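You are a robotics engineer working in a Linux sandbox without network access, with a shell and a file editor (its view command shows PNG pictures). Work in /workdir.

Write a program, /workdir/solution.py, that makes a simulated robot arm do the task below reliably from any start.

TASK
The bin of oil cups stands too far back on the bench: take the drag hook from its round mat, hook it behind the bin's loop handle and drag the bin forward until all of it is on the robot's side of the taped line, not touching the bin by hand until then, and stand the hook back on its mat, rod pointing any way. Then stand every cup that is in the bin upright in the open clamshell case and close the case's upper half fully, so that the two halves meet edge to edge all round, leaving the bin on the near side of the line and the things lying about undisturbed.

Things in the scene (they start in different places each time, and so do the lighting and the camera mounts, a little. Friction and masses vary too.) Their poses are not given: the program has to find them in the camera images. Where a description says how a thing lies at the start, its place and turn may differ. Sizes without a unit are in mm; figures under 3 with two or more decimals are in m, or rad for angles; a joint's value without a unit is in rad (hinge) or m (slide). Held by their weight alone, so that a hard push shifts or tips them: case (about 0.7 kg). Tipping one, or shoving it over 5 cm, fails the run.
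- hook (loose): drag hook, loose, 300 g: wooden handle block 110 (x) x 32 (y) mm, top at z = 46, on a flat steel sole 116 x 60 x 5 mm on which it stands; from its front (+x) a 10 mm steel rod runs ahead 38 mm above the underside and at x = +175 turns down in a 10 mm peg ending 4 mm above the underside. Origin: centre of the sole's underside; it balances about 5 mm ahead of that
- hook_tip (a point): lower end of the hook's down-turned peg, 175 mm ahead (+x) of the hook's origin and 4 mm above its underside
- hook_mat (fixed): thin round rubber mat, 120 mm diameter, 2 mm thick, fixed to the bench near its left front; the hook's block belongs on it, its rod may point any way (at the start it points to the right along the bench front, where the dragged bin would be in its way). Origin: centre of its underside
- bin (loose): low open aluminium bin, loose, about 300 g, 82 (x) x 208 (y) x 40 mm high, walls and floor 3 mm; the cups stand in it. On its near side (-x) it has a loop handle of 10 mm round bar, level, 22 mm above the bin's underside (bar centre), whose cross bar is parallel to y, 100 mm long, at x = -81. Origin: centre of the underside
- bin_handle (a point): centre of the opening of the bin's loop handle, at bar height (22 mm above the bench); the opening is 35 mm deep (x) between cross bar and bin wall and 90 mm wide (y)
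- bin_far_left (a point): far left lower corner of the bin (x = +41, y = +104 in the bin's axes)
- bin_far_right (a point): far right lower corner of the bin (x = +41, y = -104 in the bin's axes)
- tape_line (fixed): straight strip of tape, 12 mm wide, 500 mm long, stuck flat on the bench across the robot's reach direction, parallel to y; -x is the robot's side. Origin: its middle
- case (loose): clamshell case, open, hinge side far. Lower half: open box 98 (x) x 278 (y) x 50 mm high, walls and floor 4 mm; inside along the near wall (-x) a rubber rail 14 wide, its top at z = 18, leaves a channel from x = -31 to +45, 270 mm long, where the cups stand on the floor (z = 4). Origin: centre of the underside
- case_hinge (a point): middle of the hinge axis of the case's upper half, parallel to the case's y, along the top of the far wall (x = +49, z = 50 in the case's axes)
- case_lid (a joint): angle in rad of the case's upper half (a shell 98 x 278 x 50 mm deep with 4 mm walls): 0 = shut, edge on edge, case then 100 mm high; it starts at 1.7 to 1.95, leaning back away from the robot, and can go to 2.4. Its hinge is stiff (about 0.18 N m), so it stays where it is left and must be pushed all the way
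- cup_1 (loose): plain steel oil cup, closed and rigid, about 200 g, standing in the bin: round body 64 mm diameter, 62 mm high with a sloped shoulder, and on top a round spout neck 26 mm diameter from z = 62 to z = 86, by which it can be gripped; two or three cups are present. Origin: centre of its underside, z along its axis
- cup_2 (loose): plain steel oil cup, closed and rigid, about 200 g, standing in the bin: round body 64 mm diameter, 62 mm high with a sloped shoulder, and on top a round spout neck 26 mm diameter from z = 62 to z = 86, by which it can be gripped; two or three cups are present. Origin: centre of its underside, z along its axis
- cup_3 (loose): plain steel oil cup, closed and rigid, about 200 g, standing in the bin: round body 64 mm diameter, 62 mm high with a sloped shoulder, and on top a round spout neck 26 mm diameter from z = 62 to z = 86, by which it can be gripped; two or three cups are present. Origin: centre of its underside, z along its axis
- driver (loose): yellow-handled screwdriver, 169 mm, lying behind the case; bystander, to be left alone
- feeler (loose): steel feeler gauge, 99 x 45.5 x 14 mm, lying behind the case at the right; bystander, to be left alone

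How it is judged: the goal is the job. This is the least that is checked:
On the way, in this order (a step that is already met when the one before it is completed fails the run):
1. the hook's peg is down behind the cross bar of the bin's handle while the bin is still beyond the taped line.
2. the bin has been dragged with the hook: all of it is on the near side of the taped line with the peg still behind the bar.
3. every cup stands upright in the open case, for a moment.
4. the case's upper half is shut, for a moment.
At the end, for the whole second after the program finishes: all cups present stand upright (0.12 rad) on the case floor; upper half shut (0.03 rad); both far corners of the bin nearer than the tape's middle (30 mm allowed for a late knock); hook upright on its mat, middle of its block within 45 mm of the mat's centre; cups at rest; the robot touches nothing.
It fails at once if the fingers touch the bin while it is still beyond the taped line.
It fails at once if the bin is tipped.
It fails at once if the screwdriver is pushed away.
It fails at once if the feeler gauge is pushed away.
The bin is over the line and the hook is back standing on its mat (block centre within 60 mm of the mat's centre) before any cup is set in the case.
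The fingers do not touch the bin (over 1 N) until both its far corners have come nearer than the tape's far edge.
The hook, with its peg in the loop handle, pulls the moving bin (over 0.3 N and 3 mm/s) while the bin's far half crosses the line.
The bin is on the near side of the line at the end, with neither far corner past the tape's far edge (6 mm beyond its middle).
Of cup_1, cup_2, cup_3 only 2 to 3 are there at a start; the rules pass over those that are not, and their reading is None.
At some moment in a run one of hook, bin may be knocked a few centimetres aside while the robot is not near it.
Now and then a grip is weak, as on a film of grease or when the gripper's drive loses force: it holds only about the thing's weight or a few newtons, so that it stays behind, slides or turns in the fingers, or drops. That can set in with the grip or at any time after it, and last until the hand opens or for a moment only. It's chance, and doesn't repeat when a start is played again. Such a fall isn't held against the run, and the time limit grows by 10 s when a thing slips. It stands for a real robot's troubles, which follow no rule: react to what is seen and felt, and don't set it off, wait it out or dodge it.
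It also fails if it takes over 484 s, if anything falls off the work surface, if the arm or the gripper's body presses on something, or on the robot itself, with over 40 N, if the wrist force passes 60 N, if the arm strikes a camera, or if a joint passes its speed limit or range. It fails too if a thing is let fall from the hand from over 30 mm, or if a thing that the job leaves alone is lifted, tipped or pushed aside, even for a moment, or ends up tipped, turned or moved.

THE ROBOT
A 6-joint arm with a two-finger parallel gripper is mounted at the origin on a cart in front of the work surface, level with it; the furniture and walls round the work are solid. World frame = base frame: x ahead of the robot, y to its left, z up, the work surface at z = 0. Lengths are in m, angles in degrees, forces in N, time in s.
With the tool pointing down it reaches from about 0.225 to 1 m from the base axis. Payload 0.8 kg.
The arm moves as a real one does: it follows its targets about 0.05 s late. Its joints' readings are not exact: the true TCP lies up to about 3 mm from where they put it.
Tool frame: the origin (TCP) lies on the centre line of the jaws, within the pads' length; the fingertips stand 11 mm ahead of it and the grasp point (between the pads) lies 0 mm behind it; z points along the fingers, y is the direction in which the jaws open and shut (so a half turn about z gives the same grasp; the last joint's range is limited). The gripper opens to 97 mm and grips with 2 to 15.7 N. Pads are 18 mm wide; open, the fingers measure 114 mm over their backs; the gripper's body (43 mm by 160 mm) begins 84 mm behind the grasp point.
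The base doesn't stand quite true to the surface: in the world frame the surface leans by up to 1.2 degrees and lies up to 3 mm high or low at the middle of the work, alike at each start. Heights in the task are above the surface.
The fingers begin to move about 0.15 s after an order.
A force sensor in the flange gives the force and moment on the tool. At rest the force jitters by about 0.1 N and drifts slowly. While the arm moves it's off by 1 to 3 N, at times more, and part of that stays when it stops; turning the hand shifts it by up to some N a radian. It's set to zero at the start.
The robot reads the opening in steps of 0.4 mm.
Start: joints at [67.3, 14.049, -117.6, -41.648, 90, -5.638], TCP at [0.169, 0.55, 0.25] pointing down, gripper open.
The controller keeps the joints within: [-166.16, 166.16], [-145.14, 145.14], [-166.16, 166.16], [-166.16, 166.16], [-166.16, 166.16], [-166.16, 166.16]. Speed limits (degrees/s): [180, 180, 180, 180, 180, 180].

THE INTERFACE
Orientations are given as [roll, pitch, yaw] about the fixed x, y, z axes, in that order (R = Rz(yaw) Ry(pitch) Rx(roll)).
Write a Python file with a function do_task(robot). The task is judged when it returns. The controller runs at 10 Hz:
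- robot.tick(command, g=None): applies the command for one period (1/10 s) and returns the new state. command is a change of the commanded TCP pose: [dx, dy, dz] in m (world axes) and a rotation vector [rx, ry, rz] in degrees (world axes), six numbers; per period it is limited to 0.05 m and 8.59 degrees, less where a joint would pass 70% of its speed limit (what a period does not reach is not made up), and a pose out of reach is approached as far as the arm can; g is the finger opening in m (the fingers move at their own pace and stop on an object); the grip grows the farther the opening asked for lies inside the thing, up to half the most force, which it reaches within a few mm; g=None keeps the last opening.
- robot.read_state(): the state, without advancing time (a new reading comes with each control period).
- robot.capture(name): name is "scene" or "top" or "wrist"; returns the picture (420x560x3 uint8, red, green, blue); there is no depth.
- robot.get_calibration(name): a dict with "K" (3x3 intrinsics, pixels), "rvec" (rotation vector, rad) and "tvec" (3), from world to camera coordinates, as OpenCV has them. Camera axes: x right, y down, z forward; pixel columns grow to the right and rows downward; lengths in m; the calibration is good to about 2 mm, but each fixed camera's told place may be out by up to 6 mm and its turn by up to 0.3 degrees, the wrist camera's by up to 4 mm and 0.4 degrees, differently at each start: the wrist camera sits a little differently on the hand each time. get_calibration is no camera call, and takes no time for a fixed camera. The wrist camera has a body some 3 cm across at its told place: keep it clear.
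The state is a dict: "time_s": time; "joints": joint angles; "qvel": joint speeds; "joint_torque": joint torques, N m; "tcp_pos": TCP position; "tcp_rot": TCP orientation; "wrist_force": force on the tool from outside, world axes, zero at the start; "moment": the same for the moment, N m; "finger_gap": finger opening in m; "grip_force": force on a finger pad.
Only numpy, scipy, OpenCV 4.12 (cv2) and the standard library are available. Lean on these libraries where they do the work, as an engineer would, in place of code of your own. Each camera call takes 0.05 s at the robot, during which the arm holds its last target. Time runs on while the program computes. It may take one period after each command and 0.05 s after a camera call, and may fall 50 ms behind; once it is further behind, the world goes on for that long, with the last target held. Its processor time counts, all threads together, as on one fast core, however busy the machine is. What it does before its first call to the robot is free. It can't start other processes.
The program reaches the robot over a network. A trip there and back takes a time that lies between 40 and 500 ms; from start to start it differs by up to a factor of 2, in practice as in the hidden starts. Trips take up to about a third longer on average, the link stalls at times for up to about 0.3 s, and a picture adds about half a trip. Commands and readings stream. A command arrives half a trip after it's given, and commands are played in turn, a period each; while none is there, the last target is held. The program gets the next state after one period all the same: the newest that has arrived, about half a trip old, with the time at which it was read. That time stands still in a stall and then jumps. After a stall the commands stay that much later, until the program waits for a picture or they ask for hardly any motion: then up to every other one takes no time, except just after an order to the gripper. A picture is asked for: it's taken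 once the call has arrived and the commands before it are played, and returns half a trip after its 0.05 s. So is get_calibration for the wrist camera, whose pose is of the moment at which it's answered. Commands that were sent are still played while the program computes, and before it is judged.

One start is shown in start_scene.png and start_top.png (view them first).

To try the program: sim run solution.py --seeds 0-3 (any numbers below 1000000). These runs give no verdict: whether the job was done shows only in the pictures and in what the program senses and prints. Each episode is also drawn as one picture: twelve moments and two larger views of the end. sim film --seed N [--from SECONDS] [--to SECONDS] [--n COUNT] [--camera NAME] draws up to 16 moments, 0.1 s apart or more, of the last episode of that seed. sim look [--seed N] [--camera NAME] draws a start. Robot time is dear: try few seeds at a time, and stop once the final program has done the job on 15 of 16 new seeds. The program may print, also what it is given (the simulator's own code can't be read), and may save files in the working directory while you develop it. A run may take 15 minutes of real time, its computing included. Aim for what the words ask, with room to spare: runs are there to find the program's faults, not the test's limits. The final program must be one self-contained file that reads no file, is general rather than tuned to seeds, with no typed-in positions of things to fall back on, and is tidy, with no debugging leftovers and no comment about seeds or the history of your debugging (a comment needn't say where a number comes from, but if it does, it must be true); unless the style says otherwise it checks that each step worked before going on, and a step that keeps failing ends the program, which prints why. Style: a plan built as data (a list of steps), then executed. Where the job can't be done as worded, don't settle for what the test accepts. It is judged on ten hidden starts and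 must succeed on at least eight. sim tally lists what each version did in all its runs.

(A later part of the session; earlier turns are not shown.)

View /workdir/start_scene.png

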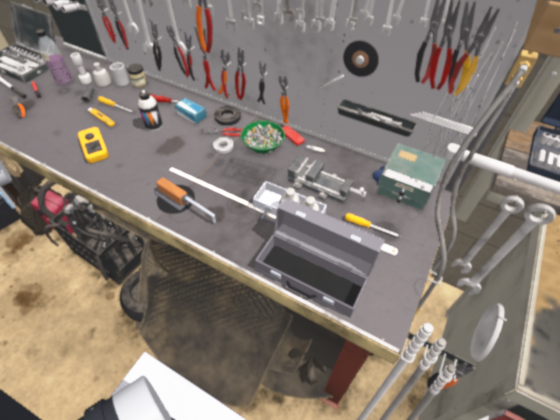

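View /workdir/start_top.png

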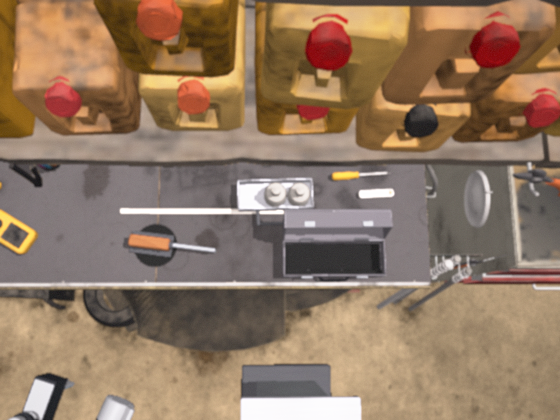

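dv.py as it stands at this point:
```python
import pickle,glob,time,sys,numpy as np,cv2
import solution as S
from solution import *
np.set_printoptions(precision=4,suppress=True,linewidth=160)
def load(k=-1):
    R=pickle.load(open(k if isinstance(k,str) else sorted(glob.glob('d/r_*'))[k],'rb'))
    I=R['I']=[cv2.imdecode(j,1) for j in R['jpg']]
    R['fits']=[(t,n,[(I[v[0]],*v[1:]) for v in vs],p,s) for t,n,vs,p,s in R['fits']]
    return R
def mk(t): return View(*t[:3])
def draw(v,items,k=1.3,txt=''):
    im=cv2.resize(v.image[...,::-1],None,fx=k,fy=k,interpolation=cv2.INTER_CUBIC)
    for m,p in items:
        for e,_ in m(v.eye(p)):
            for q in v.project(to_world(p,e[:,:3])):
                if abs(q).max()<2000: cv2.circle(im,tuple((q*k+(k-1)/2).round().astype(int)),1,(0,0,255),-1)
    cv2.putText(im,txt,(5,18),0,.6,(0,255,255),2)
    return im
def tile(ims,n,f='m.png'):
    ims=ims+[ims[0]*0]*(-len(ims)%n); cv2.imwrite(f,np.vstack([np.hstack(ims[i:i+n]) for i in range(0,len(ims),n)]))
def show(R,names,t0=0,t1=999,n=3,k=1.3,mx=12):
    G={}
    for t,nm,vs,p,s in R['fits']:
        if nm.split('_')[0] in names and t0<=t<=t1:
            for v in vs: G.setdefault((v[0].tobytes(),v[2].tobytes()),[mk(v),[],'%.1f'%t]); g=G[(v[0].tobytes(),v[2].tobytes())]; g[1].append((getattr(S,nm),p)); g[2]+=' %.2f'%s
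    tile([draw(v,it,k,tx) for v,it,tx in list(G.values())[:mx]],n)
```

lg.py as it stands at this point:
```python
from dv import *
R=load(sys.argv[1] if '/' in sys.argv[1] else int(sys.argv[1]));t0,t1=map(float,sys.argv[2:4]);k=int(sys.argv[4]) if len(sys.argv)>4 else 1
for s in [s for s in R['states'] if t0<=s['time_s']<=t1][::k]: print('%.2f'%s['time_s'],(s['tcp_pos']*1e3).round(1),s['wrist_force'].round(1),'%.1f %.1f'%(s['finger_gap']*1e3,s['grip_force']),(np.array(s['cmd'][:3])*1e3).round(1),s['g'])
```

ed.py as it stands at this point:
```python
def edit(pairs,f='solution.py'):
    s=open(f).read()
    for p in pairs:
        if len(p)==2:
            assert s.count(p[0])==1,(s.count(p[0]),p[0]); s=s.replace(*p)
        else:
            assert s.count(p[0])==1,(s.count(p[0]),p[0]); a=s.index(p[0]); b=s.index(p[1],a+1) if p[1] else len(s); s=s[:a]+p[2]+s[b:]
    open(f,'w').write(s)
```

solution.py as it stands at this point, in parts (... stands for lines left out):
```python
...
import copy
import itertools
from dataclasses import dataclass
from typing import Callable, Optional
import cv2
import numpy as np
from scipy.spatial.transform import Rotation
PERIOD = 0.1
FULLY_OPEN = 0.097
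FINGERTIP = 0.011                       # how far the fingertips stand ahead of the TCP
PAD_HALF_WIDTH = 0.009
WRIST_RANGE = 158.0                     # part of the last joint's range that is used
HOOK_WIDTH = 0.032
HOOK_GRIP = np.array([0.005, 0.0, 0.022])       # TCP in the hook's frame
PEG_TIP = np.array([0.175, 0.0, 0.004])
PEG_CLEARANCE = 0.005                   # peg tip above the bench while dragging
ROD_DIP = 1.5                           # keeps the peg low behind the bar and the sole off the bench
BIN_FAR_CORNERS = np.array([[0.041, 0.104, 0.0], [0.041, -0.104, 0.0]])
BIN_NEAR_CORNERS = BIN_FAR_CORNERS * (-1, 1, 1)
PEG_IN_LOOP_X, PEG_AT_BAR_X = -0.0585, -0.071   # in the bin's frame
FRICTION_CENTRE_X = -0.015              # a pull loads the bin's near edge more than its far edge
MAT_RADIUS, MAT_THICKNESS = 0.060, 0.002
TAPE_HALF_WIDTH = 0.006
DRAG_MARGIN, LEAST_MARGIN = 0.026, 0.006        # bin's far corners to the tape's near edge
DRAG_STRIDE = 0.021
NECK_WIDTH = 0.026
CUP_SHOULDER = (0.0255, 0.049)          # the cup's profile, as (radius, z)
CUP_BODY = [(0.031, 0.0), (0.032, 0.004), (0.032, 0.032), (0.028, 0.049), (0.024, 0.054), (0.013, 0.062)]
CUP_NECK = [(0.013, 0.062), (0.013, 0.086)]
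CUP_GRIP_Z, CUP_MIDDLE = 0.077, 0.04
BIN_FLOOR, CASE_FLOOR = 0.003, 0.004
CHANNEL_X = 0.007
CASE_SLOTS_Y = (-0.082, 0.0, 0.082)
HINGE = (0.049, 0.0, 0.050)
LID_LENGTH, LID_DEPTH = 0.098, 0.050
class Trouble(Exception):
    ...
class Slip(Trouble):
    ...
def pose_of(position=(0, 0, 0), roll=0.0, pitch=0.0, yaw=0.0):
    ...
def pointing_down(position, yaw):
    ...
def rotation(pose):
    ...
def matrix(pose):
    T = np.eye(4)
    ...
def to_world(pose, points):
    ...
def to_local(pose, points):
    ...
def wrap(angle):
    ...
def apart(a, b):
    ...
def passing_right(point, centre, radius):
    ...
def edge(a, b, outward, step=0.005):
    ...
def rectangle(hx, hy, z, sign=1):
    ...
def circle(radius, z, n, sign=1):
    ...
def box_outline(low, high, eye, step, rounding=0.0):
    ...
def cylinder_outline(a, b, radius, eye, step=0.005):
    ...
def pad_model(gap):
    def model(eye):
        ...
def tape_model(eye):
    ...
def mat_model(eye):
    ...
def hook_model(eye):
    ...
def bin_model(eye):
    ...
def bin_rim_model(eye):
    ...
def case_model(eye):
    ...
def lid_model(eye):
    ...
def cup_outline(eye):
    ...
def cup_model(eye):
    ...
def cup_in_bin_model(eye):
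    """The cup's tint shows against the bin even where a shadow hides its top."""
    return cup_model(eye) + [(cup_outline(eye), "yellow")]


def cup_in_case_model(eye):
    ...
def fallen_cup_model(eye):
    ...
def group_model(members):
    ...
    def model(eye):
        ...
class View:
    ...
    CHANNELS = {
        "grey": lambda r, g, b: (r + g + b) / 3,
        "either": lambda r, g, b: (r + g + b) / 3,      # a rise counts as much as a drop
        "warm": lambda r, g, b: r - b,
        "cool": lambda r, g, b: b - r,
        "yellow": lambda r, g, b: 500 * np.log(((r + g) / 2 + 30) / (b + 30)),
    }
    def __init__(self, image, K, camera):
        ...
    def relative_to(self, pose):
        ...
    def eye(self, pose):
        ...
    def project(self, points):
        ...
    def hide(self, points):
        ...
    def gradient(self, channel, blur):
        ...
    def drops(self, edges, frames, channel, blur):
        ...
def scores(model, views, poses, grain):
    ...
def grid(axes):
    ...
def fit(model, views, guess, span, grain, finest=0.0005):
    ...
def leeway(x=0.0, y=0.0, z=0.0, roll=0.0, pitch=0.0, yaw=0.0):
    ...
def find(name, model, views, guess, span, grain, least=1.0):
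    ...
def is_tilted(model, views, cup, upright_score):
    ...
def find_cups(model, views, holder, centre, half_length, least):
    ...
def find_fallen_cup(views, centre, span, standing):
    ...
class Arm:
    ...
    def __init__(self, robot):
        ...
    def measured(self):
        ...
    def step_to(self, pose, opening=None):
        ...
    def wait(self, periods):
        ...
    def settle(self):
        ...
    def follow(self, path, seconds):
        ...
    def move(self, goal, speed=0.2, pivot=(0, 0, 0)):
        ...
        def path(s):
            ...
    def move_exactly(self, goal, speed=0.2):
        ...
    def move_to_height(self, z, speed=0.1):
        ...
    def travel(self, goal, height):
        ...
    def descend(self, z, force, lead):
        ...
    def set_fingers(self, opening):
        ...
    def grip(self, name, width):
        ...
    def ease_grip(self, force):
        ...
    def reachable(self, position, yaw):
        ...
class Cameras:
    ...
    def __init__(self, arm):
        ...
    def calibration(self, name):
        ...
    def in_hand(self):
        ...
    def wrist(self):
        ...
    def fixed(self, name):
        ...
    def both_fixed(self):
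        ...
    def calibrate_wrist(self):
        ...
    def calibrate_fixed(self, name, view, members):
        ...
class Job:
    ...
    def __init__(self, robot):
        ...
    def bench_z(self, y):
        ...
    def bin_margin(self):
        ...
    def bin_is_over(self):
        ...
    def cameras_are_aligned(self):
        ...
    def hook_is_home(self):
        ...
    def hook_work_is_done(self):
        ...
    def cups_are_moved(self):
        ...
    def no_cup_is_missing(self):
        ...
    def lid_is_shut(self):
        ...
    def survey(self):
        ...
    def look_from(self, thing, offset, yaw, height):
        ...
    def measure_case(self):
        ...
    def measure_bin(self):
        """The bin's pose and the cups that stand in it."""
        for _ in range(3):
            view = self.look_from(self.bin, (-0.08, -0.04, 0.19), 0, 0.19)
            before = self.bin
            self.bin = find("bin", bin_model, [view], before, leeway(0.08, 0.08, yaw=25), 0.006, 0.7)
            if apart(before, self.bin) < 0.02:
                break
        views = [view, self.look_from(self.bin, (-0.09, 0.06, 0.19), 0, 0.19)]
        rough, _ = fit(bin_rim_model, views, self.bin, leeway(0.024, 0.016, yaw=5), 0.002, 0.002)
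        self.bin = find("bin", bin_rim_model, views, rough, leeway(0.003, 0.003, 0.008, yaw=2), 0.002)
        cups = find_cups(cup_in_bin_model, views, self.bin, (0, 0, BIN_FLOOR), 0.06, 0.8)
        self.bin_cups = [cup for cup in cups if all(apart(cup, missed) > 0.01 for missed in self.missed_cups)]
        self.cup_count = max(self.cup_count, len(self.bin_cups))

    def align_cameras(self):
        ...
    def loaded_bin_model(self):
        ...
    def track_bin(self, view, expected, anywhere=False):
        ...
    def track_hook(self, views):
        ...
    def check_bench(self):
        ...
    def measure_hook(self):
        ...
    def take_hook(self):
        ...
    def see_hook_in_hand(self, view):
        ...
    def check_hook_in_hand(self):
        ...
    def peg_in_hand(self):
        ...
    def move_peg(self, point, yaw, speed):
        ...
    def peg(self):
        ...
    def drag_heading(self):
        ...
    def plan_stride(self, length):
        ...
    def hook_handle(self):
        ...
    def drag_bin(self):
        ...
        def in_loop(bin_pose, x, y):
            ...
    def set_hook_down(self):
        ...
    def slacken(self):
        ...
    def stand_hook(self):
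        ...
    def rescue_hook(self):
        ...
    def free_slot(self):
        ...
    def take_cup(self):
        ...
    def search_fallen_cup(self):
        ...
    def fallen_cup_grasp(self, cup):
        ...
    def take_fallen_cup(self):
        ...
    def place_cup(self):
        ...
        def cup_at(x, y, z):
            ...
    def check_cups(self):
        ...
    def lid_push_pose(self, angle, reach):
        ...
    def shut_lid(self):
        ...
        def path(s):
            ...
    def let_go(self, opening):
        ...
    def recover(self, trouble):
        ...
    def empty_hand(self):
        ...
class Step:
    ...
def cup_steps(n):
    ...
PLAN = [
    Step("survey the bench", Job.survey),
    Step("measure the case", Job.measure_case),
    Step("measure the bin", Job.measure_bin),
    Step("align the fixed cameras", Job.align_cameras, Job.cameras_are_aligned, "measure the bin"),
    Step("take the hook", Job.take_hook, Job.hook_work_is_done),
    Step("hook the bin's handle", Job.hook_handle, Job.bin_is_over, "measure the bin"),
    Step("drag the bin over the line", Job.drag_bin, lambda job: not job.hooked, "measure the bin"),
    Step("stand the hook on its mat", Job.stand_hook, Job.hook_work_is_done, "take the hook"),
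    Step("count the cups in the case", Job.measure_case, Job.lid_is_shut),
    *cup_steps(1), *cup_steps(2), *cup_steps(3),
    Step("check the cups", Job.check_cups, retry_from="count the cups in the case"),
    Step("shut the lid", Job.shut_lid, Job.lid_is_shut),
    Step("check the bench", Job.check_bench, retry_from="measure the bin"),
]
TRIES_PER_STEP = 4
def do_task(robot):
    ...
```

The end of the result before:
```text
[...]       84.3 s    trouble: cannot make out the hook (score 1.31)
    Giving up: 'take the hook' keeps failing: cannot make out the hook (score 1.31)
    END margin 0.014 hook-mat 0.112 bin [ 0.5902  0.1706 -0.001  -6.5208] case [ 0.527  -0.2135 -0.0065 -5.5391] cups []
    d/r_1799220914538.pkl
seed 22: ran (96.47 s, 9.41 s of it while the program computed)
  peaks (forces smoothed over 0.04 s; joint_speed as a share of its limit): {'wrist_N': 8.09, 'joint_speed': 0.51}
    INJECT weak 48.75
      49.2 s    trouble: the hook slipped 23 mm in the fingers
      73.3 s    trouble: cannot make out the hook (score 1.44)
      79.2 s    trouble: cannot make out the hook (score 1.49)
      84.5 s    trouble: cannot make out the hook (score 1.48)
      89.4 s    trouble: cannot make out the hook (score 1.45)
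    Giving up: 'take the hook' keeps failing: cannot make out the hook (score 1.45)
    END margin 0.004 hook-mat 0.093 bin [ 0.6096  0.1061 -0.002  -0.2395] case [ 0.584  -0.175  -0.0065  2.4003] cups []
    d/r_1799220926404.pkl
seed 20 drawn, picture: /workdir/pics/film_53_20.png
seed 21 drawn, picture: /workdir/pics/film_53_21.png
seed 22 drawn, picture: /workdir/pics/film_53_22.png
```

```bash
cd /workdir && awk '/^seed 20: ran/,/24.5/' a.txt | cut -c1-110 | grep -v cup_in_case; python3 - <<'E'
from dv import *
R=load('d/r_1799220859031.pkl'); show(R,['bin'],0,18,n=2)
E
awk '/^seed 21: ran/,/75.5/' a.txt | awk '/hook the bin/,0'| cut -c1-170 | grep -v cup_in; python3 lg.py d/r_1799220914538.pkl 44 58 3
```

View /workdir/m.png

View /workdir/pics/film_53_21.png

```text
seed 20: ran (43.76 s, 2.09 s of it while the program computed)
  peaks (forces smoothed over 0.04 s; joint_speed as a share of its limit): {'wrist_N': 1.88, 'joint_speed': 0
  printed:
       0.0 s  survey the bench
            pad_model [-0.0005  0.001  -0.0025  0.      0.      0.    ] 2.43 (0.1s)
            mat_model [0.5385 0.46   0.     0.     0.     0.    ] 1.42 (0.1s)
            bin_model [0.65   0.2105 0.     0.     0.     0.2423] 2.06 (0.3s)
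            case_model [ 0.5585 -0.0935  0.      0.      0.      0.3693] 1.38 (0.6s)
            hook_model [  0.53     0.4495   0.       0.       0.     -92.3648] 2.66 (0.5s)
            tape_model [0.6462 0.2497 0.     0.     0.     0.    ] 1.47 (0.0s)
            tape_model [0.4515 0.46   0.     0.     0.     0.    ] 2.22 (0.0s)
       0.0 s  measure the case
            case_model [ 0.5625 -0.0855  0.      0.      0.      0.3693] 1.61 (0.1s)
            case_model [ 0.5625 -0.086  -0.004   0.      0.      0.3693] 1.71 (0.1s)
      10.4 s  measure the bin
            bin_model [ 0.6522  0.2188  0.      0.      0.     -0.1212] 2.89 (0.1s)
            bin_rim_model [ 0.6522  0.2188  0.      0.      0.     -0.1212] 2.33 (0.1s)
            bin_rim_model [ 0.6522  0.2193 -0.001   0.      0.     -0.1212] 2.62 (0.0s)
            cup_in_bin_model [-0.006 -0.054  0.003  0.     0.     0.   ] 0.34 (0.0s)
            cup_in_bin_model [-0.006 -0.03   0.003  0.     0.     0.   ] 0.42 (0.0s)
            cup_in_bin_model [-0.006 -0.028  0.003  0.     0.     0.   ] 0.46 (0.0s)
            cup_in_bin_model [ 0.002 -0.002  0.003  0.     0.     0.   ] 1.09 (0.0s)
            cup_in_bin_model [0.002 0.03  0.003 0.    0.    0.   ] 0.20 (0.0s)
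            cup_in_bin_model [0.006 0.04  0.003 0.    0.    0.   ] 0.31 (0.0s)
            cup_in_bin_model [-0.004  0.064  0.003  0.     0.     0.   ] 0.79 (0.0s)
            cup_in_bin_model [ 0.0015 -0.001   0.003   0.      0.      0.    ] 1.11 (0.0s)
            group_model [ 0.0015 -0.001   0.0665  0.6488  0.6488  0.    ] 1.15 (0.3s)
            cup_in_bin_model [-0.003   0.0645  0.003   0.      0.      0.    ] 0.77 (0.0s)
      16.8 s  align the fixed cameras
      16.8 s    trouble: fewer than two cups seen in the bin
      19.2 s  measure the bin
            bin_model [ 0.6522  0.2193 -0.001   0.      0.     -0.1212] 2.85 (0.1s)
            bin_rim_model [ 0.6522  0.2193 -0.001   0.      0.     -0.1212] 2.41 (0.1s)
            bin_rim_model [ 0.6522  0.2193 -0.001   0.      0.     -0.1212] 2.64 (0.1s)
            cup_in_bin_model [-0.006 -0.054  0.003  0.     0.     0.   ] 0.33 (0.0s)
            cup_in_bin_model [-0.006 -0.03   0.003  0.     0.     0.   ] 0.41 (0.0s)
            cup_in_bin_model [-0.006 -0.028  0.003  0.     0.     0.   ] 0.47 (0.0s)
            cup_in_bin_model [0.002 0.    0.003 0.    0.    0.   ] 1.05 (0.0s)
            cup_in_bin_model [0.    0.03  0.003 0.    0.    0.   ] 0.12 (0.0s)
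            cup_in_bin_model [0.006 0.046 0.003 0.    0.    0.   ] 0.33 (0.0s)
            cup_in_bin_model [-0.004  0.064  0.003  0.     0.     0.   ] 0.71 (0.0s)
            cup_in_bin_model [ 0.0015 -0.001   0.003   0.      0.      0.    ] 1.08 (0.0s)
            group_model [ 0.0015 -0.001   0.0673  1.2975  0.6487  0.    ] 1.14 (0.3s)
            cup_in_bin_model [-0.003  0.064  0.003  0.     0.     0.   ] 0.68 (0.0s)
      24.5 s  align the fixed cameras
      29.9 s  hook the bin's handle
            stride bin [ 0.6854  0.1773 -0.4847] peg [-0.1214  0.0415] hand [-0.005   0.0245 -0.3243] F [-2.4 -1.6 -3.1] -> yaw -0 b -0.013 after [ 0.6643  0.1773 -0.2302
            hook_model [ -0.005    0.       0.0245 180.       0.      -0.1622] 2.14 (0.0s)
            bin_model [ 0.6854  0.1853 -0.0005  0.      0.     -0.4847] 2.40 (0.0s)
            group_model [ 0.6874  0.1803 -0.0005  0.      0.     -0.9693] 1.96 (0.1s)
            group_model [ 0.6874  0.1803 -0.0005  0.      0.     -0.9693] 1.96 (0.1s)
            group_model [0.002 0.003 0.    0.    0.    0.   ] 1.95 (0.0s)
            hook_model [ -0.005    0.       0.0245 180.       0.      -0.1622] 2.24 (0.1s)
      36.7 s  drag the bin over the line
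            stride bin [ 0.6854  0.1773 -0.4847] peg [-0.0585 -0.013 ] hand [-0.005   0.0245 -0.1622] F [-0.3 -1.8 -2.6] -> yaw -0 b -0.013 after [ 0.6643  0.1773 -0.2302
            hook_model [ -0.0045   0.       0.0245 180.       0.      -0.1622] 2.22 (0.1s)
            group_model [ 0.6673  0.1753 -0.0005  0.      0.     -4.35  ] 1.97 (0.1s)
            stride bin [ 0.6673  0.1753 -4.35  ] peg [-0.0725 -0.0163] hand [-0.0045  0.0245 -0.1622] F [ 4.4 -1.7 -3.3] -> yaw -0 b -0.014 after [ 0.6458  0.1759 -2.0662
            hook_model [ -0.0045   0.       0.0245 180.       0.      -0.3243] 2.21 (0.0s)
            group_model [ 0.6478  0.1714 -0.0005  0.      0.     -5.7013] 1.96 (0.1s)
            stride bin [ 0.6478  0.1714 -5.7013] peg [-0.0723 -0.016 ] hand [-0.0045  0.0245 -0.3243] F [ 4.1 -1.2 -3.8] -> yaw -0 b -0.015 after [ 0.6262  0.1723 -2.7081
            hook_model [ -0.004    0.       0.0245 180.       0.      -0.4865] 2.17 (0.0s)
            group_model [ 0.6282  0.1678 -0.0005  0.      0.     -6.5855] 2.05 (0.1s)
            stride bin [ 0.6282  0.1678 -6.5855] peg [-0.0718 -0.016 ] hand [-0.004   0.0245 -0.4865] F [ 4.7 -1.7 -3.5] -> yaw -0 b -0.015 after [ 0.6065  0.1687 -3.1281
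            hook_model [ -0.0045   0.       0.025  180.       0.      -0.6486] 2.19 (0.0s)
            group_model [ 0.6085  0.1642 -0.0005  0.      0.     -7.9749] 1.64 (0.1s)
            stride bin [ 0.6085  0.1642 -7.9749] peg [-0.0726 -0.0173] hand [-0.0045  0.025  -0.6486] F [ 4.5 -1.1 -2.6] -> yaw -0 b -0.015 after [ 0.5867  0.1654 -3.7881
    INJECT weak 45.4417
            hook_model [ -0.0015   0.       0.033  180.       0.      -0.    ] 1.40 (0.1s)
            hook_model [ -0.005    0.       0.055  180.       0.      -1.6216] 2.18 (0.1s)
      45.9 s    trouble: the hook slipped 30 mm in the fingers
            descend goal 0.0267 at 0.0267 contact False F [-1.5 -2.3  0.5]
      63.3 s  measure the bin
            bin_model [ 0.5902  0.1706 -0.0005  0.      0.     -6.5208] 3.14 (0.1s)
            bin_rim_model [ 0.5902  0.1706 -0.0005  0.      0.     -6.5208] 2.81 (0.1s)
            bin_rim_model [ 0.5902  0.1706 -0.001   0.      0.     -6.5208] 3.10 (0.0s)
            group_model [-0.0005  0.0005  0.0658  0.6488  0.      0.    ] 1.53 (0.3s)
            group_model [ 0.001  -0.067   0.0643  0.     -0.9797  0.    ] 1.56 (0.1s)
      70.1 s  take the hook
            hook_model [  0.4518   0.2871   0.0027   0.       0.     -91.3503] 1.39 (0.1s)
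            hook_model [  0.4283   0.3171   0.0027   0.       0.     -87.4577] 1.46 (0.1s)
            hook_model [ 0.7444  0.0266  0.0027  0.      0.     83.3364] 0.93 (1.4s)
            hook_model [  0.4349   0.3826   0.0027   0.       0.     -90.5973] 1.39 (1.5s)
      70.1 s    trouble: cannot make out the hook (score 1.39)
      75.5 s  take the hook
45.25 [364.2 155.3  27.4] [ 4.2 -0.9 -2.9] 32.1 7.9 [-1.3 -0.3 -0. ] None
45.56 [364.2 155.2  27.5] [ 4.3 -0.8 -2.9] 32.1 7.9 [-4.9 -1.1 -0. ] 0.032164
45.86 [353.4 152.6  27.4] [ 5.3 -1.1 -3.6] 32.1 7.9 [0. 0. 0.] 0.032223999999999996
46.85 [342.8 150.4  27.1] [ 0.2 -1.8 -0.2] 32.1 0.0 [ 2.8 -0.4  0. ] 0.032243999999999995
47.13 [347.  151.4  26.6] [ 0.1 -1.6  0.5] 32.1 0.0 [0.  0.  2.5] 0.032243999999999995
47.44 [351.6 150.3  26.6] [-0.3 -2.  -0.2] 32.1 0.0 [0.  0.  5.8] 0.032243999999999995
47.70 [352.9 149.9  35.9] [-0.1 -1.4 -0.5] 32.1 0.0 [0.  0.  5.1] 0.032243999999999995
48.06 [352.7 149.7  57.4] [-0.6 -1.9 -0.1] 32.1 0.0 [0.  0.  0.9] 0.032243999999999995
48.33 [351.8 149.5  68.5] [ 0.7 -2.6  0. ] 32.1 0.0 [0.  4.6 0. ] 0.032243999999999995
48.66 [353.1 150.1  70.2] [ 0.1 -2.5  0.3] 32.1 0.0 [1.3 9.5 0. ] 0.032243999999999995
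48.96 [354.5 165.3  70.9] [-0.2 -2.1 -0.4] 32.1 0.0 [ 4.4 12.6  0. ] 0.032243999999999995
49.25 [360.4 194.7  73.3] [-0.1 -3.4  0.8] 32.1 0.0 [ 8.6 12.7  0. ] 0.032243999999999995
49.55 [375.5 232.7  74. ] [-1.4 -3.4  0.4] 32.1 0.0 [11.7  9.9  0. ] 0.032243999999999995
49.86 [403.6 270.7  74.5] [-0.9 -4.   0.8] 32.1 0.0 [12.   5.8  0. ] 0.032243999999999995
50.15 [438.1 297.8  74.8] [-0.7 -2.3  0.1] 32.1 0.0 [9.3 2.3 0. ] 0.032243999999999995
50.45 [471.9 315.8  75.1] [-1.9 -1.1 -0.3] 32.1 0.0 [4.6 0.5 0. ] 0.032243999999999995
50.75 [497.  323.7  75.3] [-1.6 -1.3  0.6] 32.1 0.0 [ 0.   0.  -0.5] 0.032243999999999995
51.06 [508.5 324.1  72.2] [-2.2 -2.3  0.2] 32.1 0.0 [0. 0. 0.] 0.032243999999999995
51.77 [508.6 323.6  68.1] [-2.2 -2.3  0.4] 32.1 0.0 [ 0.   0.  -0.8] 0.032243999999999995
52.12 [508.7 323.6  68.2] [-1.7 -2.1  0.5] 32.1 0.0 [ 0.   0.  -0.7] 0.032243999999999995
52.41 [508.9 323.7  66. ] [-2.  -2.3  0.3] 32.1 0.0 [ 0.   0.  -0.8] 0.032243999999999995
52.71 [508.9 323.7  65.1] [-1.9 -2.2  1. ] 32.1 0.0 [ 0.   0.  -0.4] 0.032243999999999995
53.02 [509.  323.8  63.2] [-1.7 -2.1  0.4] 32.1 0.0 [ 0.   0.  -0.5] 0.032243999999999995
53.32 [509.  323.8  62.3] [-1.8 -2.   0.3] 32.1 0.0 [ 0.   0.  -0.6] 0.032243999999999995
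53.52 [509.1 323.8  61.5] [-1.6 -2.1  0.2] 32.1 0.0 [ 0.   0.  -0.3] 0.032243999999999995
53.89 [509.2 323.8  59.6] [-2.3 -1.7  0.3] 32.1 0.0 [ 0.   0.  -0.8] 0.032243999999999995
54.22 [509.2 323.9  58.7] [-2.1 -2.1  0.4] 32.1 0.0 [ 0.   0.  -0.1] 0.032243999999999995
54.52 [509.2 323.9  56.8] [-1.9 -2.3  0.3] 32.1 0.0 [ 0.   0.  -0.8] 0.032243999999999995
54.81 [508.6 323.6  55.5] [-1.9 -2.1  0.5] 32.1 0.0 [ 0.   0.  -0.2] 0.032243999999999995
55.08 [508.6 323.5  53.7] [-2.1 -2.1  0.6] 32.1 0.0 [ 0.   0.  -0.8] 0.032243999999999995
55.41 [508.6 323.6  52.6] [-1.7 -1.9  0.4] 32.1 0.0 [ 0.   0.  -0.1] 0.032243999999999995
55.67 [508.6 323.6  50.7] [-2.  -1.7  0.8] 32.1 0.0 [ 0.   0.  -0.8] 0.032243999999999995
56.00 [508.7 323.6  49.8] [-1.8 -2.1  0.2] 32.1 0.0 [ 0.   0.  -0.1] 0.032243999999999995
56.27 [508.6 323.6  47.8] [-1.7 -1.9  0.5] 32.1 0.0 [ 0.   0.  -0.5] 0.032243999999999995
56.59 [508.7 323.7  46.9] [-2.  -2.2  0.3] 32.1 0.0 [ 0.   0.  -0.1] 0.032243999999999995
56.90 [508.6 323.7  44.8] [-1.8 -2.2  0.2] 32.1 0.0 [ 0.   0.  -0.6] 0.032243999999999995
57.22 [508.7 323.7  43.7] [-1.9 -2.1  0.2] 32.1 0.0 [ 0.   0.  -0.1] 0.032243999999999995
57.49 [508.6 323.6  41.7] [-2.  -2.2  0.3] 32.1 0.0 [ 0.   0.  -0.7] 0.032243999999999995
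57.81 [508.6 323.7  40.7] [-1.7 -1.9  0.4] 32.1 0.0 [ 0.   0.  -0.1] 0.032243999999999995
```

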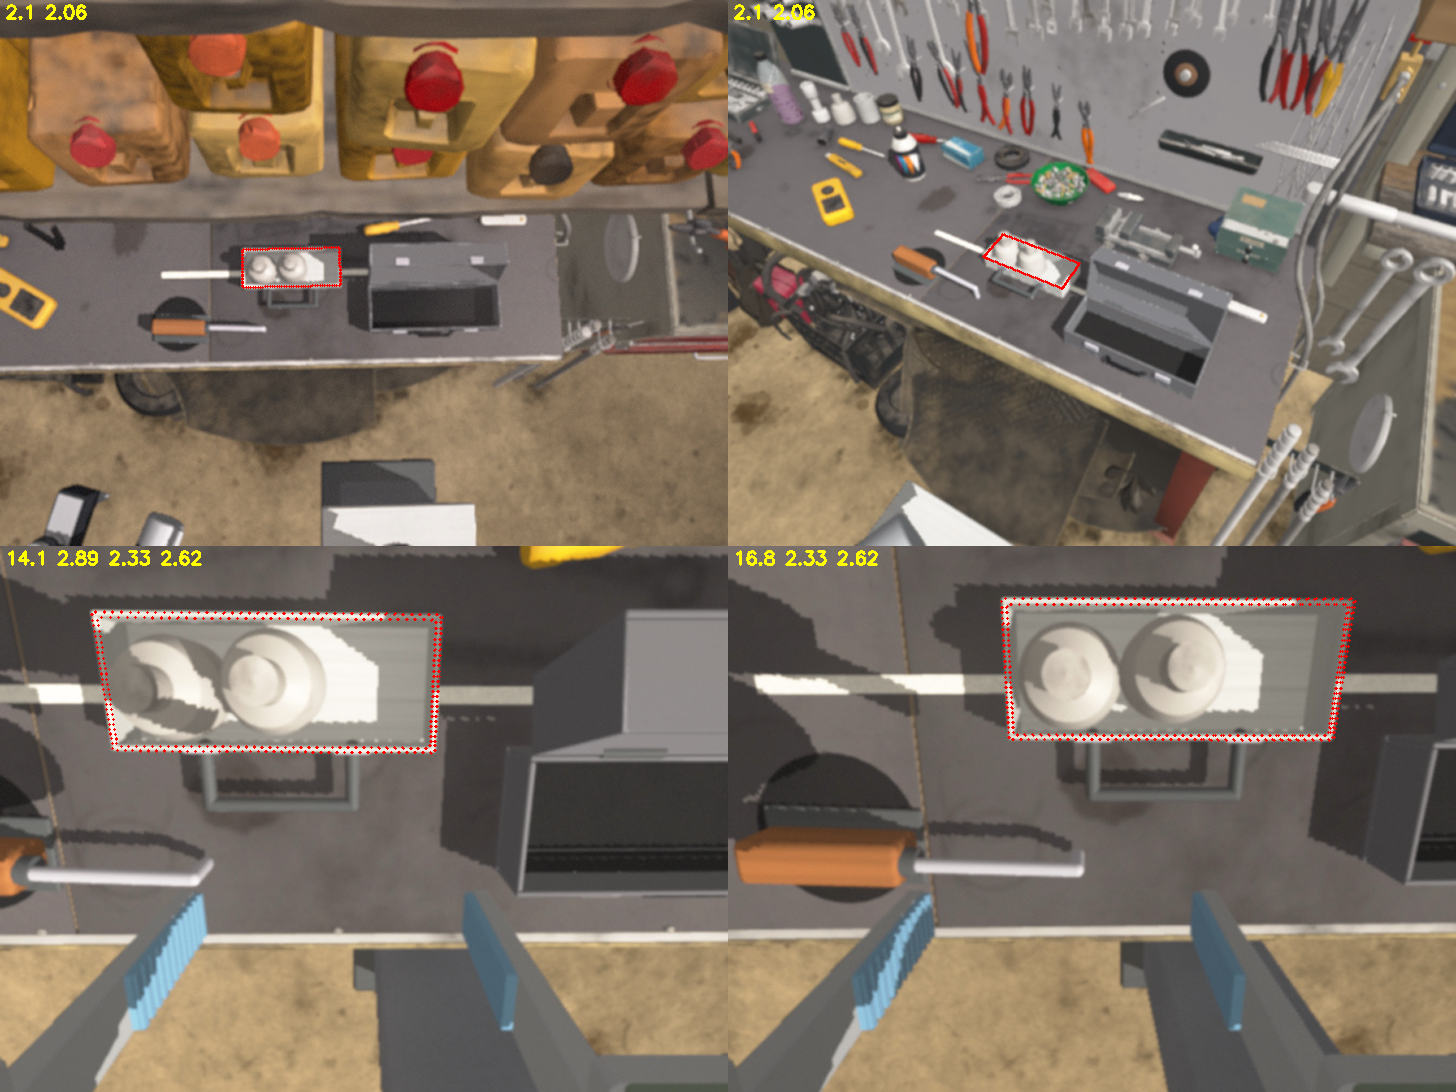

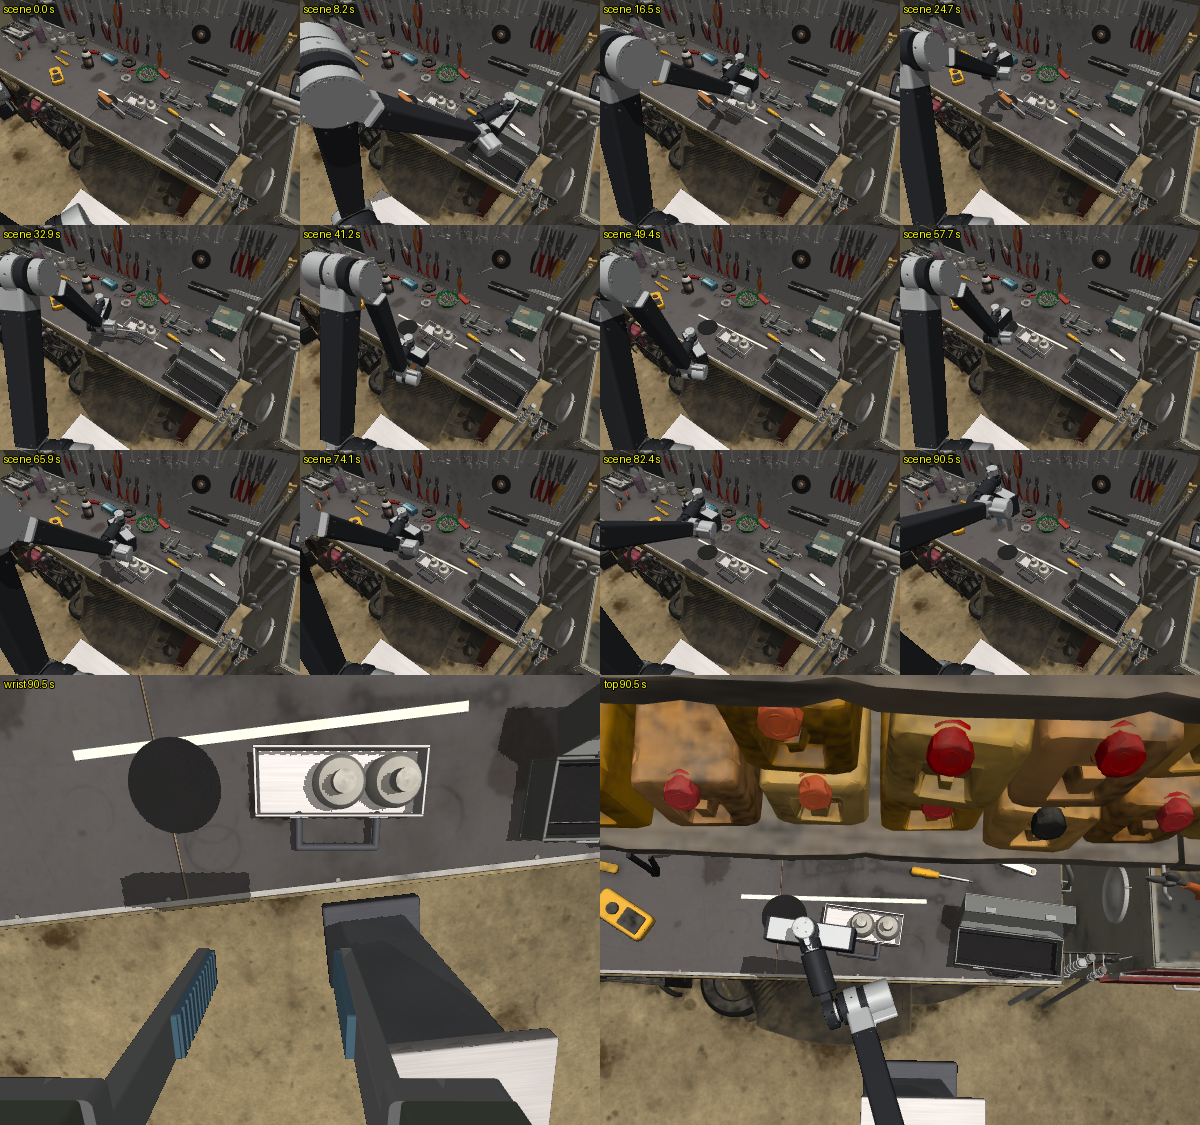

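```bash
cd /workdir && awk '/^seed 21: ran/,/take the hook/' a.txt | awk '/measure the bin/,0'| cut -c1-110; cat > t17.py <<'E'
from dv import *
import pickle
D=[]
for fn in sorted(glob.glob('d/r_*')):
    try: R=load(fn)
    except Exception as e: continue
    F=R['fits']
    for i,(t,n,vs,p,s) in enumerate(F[:-1]):
        if n=='bin_rim_model' and F[i+1][1]!=n and len(vs)==2: D.append((fn,t,vs,p))
pickle.dump(D,open('/tmp/D.pkl','wb')); print(len(D))
first={}
for d in D: first.setdefault(d[0],d)
ims=[]
for fn,t,vs,p in first.values():
    for v in vs[:1]:
        V=mk(v); c=V.project(to_world(p,(0,0,.04))).astype(int); im=cv2.getRectSubPix(V.image[...,::-1].copy(),(320,160),(float(c[0]),float(c[1]))); cv2.putText(im,str(len(ims)),(3,15),0,.5,(0,255,255),1); ims.append(im)
tile(ims,5)
E
python3 t17.py
```

View /workdir/m.png

```text
      10.6 s  measure the bin
            bin_model [ 0.6854  0.1694  0.      0.      0.     -0.4847] 2.32 (0.1s)
            bin_model [ 0.6854  0.1668  0.      0.      0.     -0.4847] 2.29 (0.1s)
            bin_rim_model [ 0.6854  0.1768  0.      0.      0.     -0.4847] 1.78 (0.1s)
            bin_rim_model [ 0.6854  0.1773 -0.0005  0.      0.     -0.4847] 1.97 (0.0s)
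            cup_in_bin_model [ 0.002 -0.056  0.003  0.     0.     0.   ] 1.72 (0.0s)
            cup_in_bin_model [ 0.006 -0.05   0.003  0.     0.     0.   ] 0.35 (0.0s)
            cup_in_bin_model [ 0.006 -0.01   0.003  0.     0.     0.   ] 0.12 (0.0s)
            cup_in_bin_model [0.    0.01  0.003 0.    0.    0.   ] 1.51 (0.0s)
            cup_in_bin_model [0.    0.01  0.003 0.    0.    0.   ] 1.51 (0.0s)
            cup_in_bin_model [0.006 0.038 0.003 0.    0.    0.   ] 0.15 (0.0s)
            cup_in_bin_model [0.006 0.062 0.003 0.    0.    0.   ] 0.30 (0.0s)
            cup_in_bin_model [ 0.0015 -0.056   0.003   0.      0.      0.    ] 1.57 (0.0s)
            group_model [ 0.0015 -0.056   0.065   0.      0.      0.    ] 1.57 (0.1s)
            cup_in_bin_model [0.    0.011 0.003 0.    0.    0.   ] 1.54 (0.0s)
            group_model [0.     0.011  0.065  0.6487 0.     0.    ] 1.55 (0.2s)
      19.0 s  align the fixed cameras
            group_model [0.004  0.0035 0.     0.     0.     0.    ] 1.77 (0.0s)
            group_model [0.0035 0.     0.     0.     0.     0.    ] 1.59 (0.0s)
            tape_model [0.6627 0.255  0.0007 0.     0.     0.    ] 1.05 (0.0s)
            mat_model [0.608  0.384  0.0027 0.     0.     0.    ] 2.04 (0.0s)
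      19.0 s  take the hook
100
```

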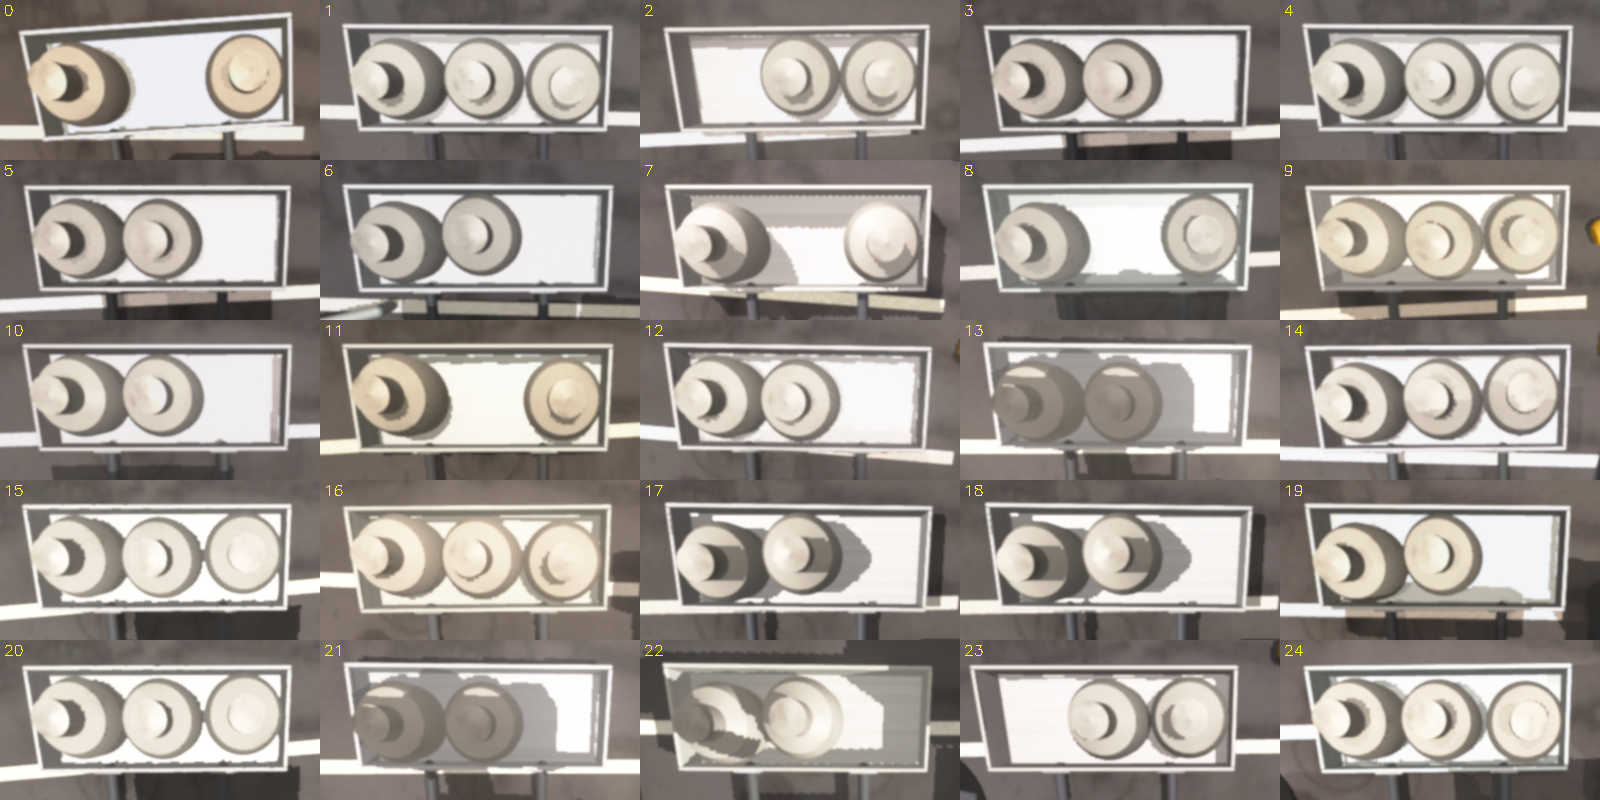

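```bash
cd /workdir && cat > t18.py <<'E'
from dv import *
D=pickle.load(open('/tmp/D.pkl','rb'))
def outl(ch): return lambda e:[(cup_outline(e),ch)]
def top(ch): return lambda e:[(np.vstack([circle(*CUP_NECK[-1],37),circle(*CUP_SHOULDER,47)]),ch)]
X=[]
for k,(fn,t,vs,p) in enumerate(D):
    V=[mk(v) for v in vs]
    r,_=fit(bin_rim_model,V,p+leeway(y=.012),leeway(.024,.036,yaw=5),.002,.002)
    q,s=fit(bin_rim_model,V,r,leeway(.003,.003,.008,yaw=2),.002)
    if apart(p,q)>.0015 or s<2.3: print('bin',k,fn,t,(q-p)[[0,1,2,5]],s)
    V=[v.relative_to(q) for v in V]
    for y in (-.066,0,.066):
        c,s=fit(cup_in_bin_model,V,pose_of((0,y,.003)),leeway(.008,.010),.002)
        f=[scores(m,V,c[None],.0005)[0] for m in (cup_model,outl('yellow'),outl('either'),top('either'),top('yellow'))]
        X.append([k,y,c[1],s]+f)
X=np.array(X);np.save('/tmp/X.npy',X)
np.set_printoptions(precision=2,threshold=9999)
X=X[X[:,3].argsort()]
print(X[(X[:,3]>.28)&(X[:,3]<1.3)])
E
python3 t18.py
```

```text
bin 46 d/r_1799217689674.pkl 20.3083 [0. 0. 0. 0.] 2.233769467002467
bin 87 d/r_1799220750578.pkl 17.775 [0. 0. 0. 0.] 2.2112075690936326
bin 96 d/r_1799220914538.pkl 18.9667 [0.0005 0.0105 0.     0.    ] 3.0843261489294527
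[[16.   -0.07 -0.06  0.28  0.53  0.02  0.98  0.58 -0.07]
 [35.   -0.07 -0.06  0.29  0.59 -0.04  0.78  0.73 -0.12]
 [80.    0.   -0.01  0.29  0.36  0.22  0.98  0.78  0.09]
 [78.    0.   -0.    0.3   0.42  0.16  0.96  0.72  0.04]
 [79.    0.   -0.01  0.3   0.39  0.21  0.97  0.76  0.11]
 [ 9.    0.07  0.06  0.31  0.63 -0.05  0.97  0.68 -0.1 ]
 [ 9.   -0.07 -0.06  0.32  0.63 -0.03  0.94  0.65 -0.11]
 [43.   -0.07 -0.06  0.32  0.65 -0.05  0.98  0.66 -0.15]
 [ 7.    0.07  0.06  0.33  0.61  0.03  0.88  0.64 -0.1 ]
 [80.   -0.07 -0.06  0.34  0.46  0.21  1.    0.6  -0.22]
 [78.   -0.07 -0.06  0.34  0.47  0.2   1.01  0.59 -0.21]
 [81.   -0.07 -0.06  0.38  0.54  0.21  1.03  0.66 -0.28]
 [79.   -0.07 -0.06  0.4   0.55  0.23  1.02  0.67 -0.27]
 [95.    0.07  0.06  0.63  0.55  0.72  1.62  1.34  0.09]
 [94.    0.07  0.06  0.65  0.58  0.72  1.6   1.37  0.12]
 [93.    0.07  0.06  0.68  0.64  0.74  1.61  1.46  0.06]
 [92.    0.07  0.06  0.75  0.79  0.7   1.59  1.39  0.05]
 [95.    0.   -0.    0.96  1.09  0.81  1.66  1.37 -0.07]
 [94.    0.   -0.    0.99  1.15  0.81  1.7   1.39 -0.06]
 [93.    0.   -0.    1.07  1.27  0.84  1.69  1.43 -0.09]
 [92.    0.   -0.    1.1   1.29  0.89  1.7   1.46 -0.13]
 [52.    0.07  0.07  1.2   0.84  1.59  1.43  1.05  0.3 ]
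 [53.    0.07  0.07  1.2   0.86  1.58  1.44  1.05  0.32]
 [49.    0.07  0.07  1.21  0.86  1.59  1.45  1.04  0.34]
 [48.    0.07  0.07  1.22  0.9   1.58  1.42  1.08  0.26]
 [50.    0.07  0.07  1.22  0.85  1.62  1.45  1.05  0.31]
 [51.    0.07  0.07  1.22  0.84  1.63  1.43  1.06  0.31]
 [88.    0.07  0.07  1.23  0.94  1.55  1.41  1.13  0.3 ]
 [90.    0.07  0.07  1.24  0.91  1.59  1.51  1.1   0.34]
 [91.    0.07  0.07  1.25  0.93  1.6   1.49  1.14  0.33]
 [89.    0.07  0.07  1.27  0.94  1.62  1.48  1.13  0.35]
 [25.    0.07  0.07  1.28  1.6   0.94  2.26  1.8  -0.19]]
```

```bash
cd /workdir && python3 - <<'E'
from ed import edit
edit([
('''    """The cup's tint shows against the bin even where a shadow hides its top."""
    return cup_model(eye) + [(cup_outline(eye), "yellow")]
''','''    """The cup's tint and outline show against the bin even where a shadow hides its top."""
    outline = cup_outline(eye)
    return cup_model(eye) + [(outline, "yellow"), (outline, "either")]
'''),
('leeway(0.024, 0.016, yaw=5), 0.002, 0.002)','leeway(0.024, 0.036, yaw=5), 0.002, 0.002)'),
])
E
cat > t19.py <<'E'
from dv import *
D=pickle.load(open('/tmp/D.pkl','rb'))
X=[]
for k,(fn,t,vs,p) in enumerate(D):
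    V=[mk(v).relative_to(p+leeway(y=.0105*(k==96))) for v in vs]
    rough=[fit(cup_in_bin_model,V,pose_of((0,y,.003)),leeway(.006,.01),.002,.002) for y in np.linspace(-.06,.06,7)]
    cups=[]
    for pose,_ in sorted(rough,key=lambda r:-r[1]):
        if all(apart(pose,c)>.055 for c in cups):
            c,s=fit(cup_in_bin_model,V,pose,leeway(.003,.003),.001)
            if s>.8: cups.append(c)
            X.append([k,c[0]*1e3,c[1]*1e3,s,scores(lambda e:[(cup_outline(e),'yellow')],V,c[None],.0005)[0]])
X=np.array(X);np.set_printoptions(precision=2,threshold=9999)
X=X[X[:,3].argsort()]
print(X[(X[:,3]>.58)&(X[:,3]<1.35)])
E
python3 t19.py
```

```text
[[ 95.    -3.    64.5    0.95   0.72]
 [ 94.    -2.5   64.5    0.96   0.67]
 [ 93.    -3.    64.     0.98   0.74]
 [ 92.    -3.    64.5    1.02   0.7 ]
 [ 95.     1.5   -0.5    1.19   0.79]
 [ 94.     1.5   -0.5    1.22   0.81]
 [ 80.     8.   -25.5    1.24   1.09]
 [ 78.     7.5  -25.5    1.24   1.06]
 [ 81.     7.5  -25.     1.26   1.1 ]
 [ 79.     7.   -25.5    1.26   1.07]
 [ 93.     1.5   -1.     1.27   0.84]
 [ 52.    -3.    67.5    1.28   1.59]
 [ 53.    -3.5   67.5    1.28   1.58]
 [ 48.    -3.5   67.5    1.28   1.58]
 [ 49.    -3.5   67.5    1.29   1.59]
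 [ 88.    -3.5   67.5    1.29   1.55]
 [ 51.    -3.5   67.5    1.29   1.63]
 [ 92.     1.5   -1.     1.29   0.89]
 [ 50.    -3.5   67.5    1.3    1.62]
 [ 91.    -3.5   67.5    1.33   1.6 ]
 [ 90.    -3.5   67.5    1.33   1.59]
 [ 89.    -3.5   67.5    1.34   1.62]]
```

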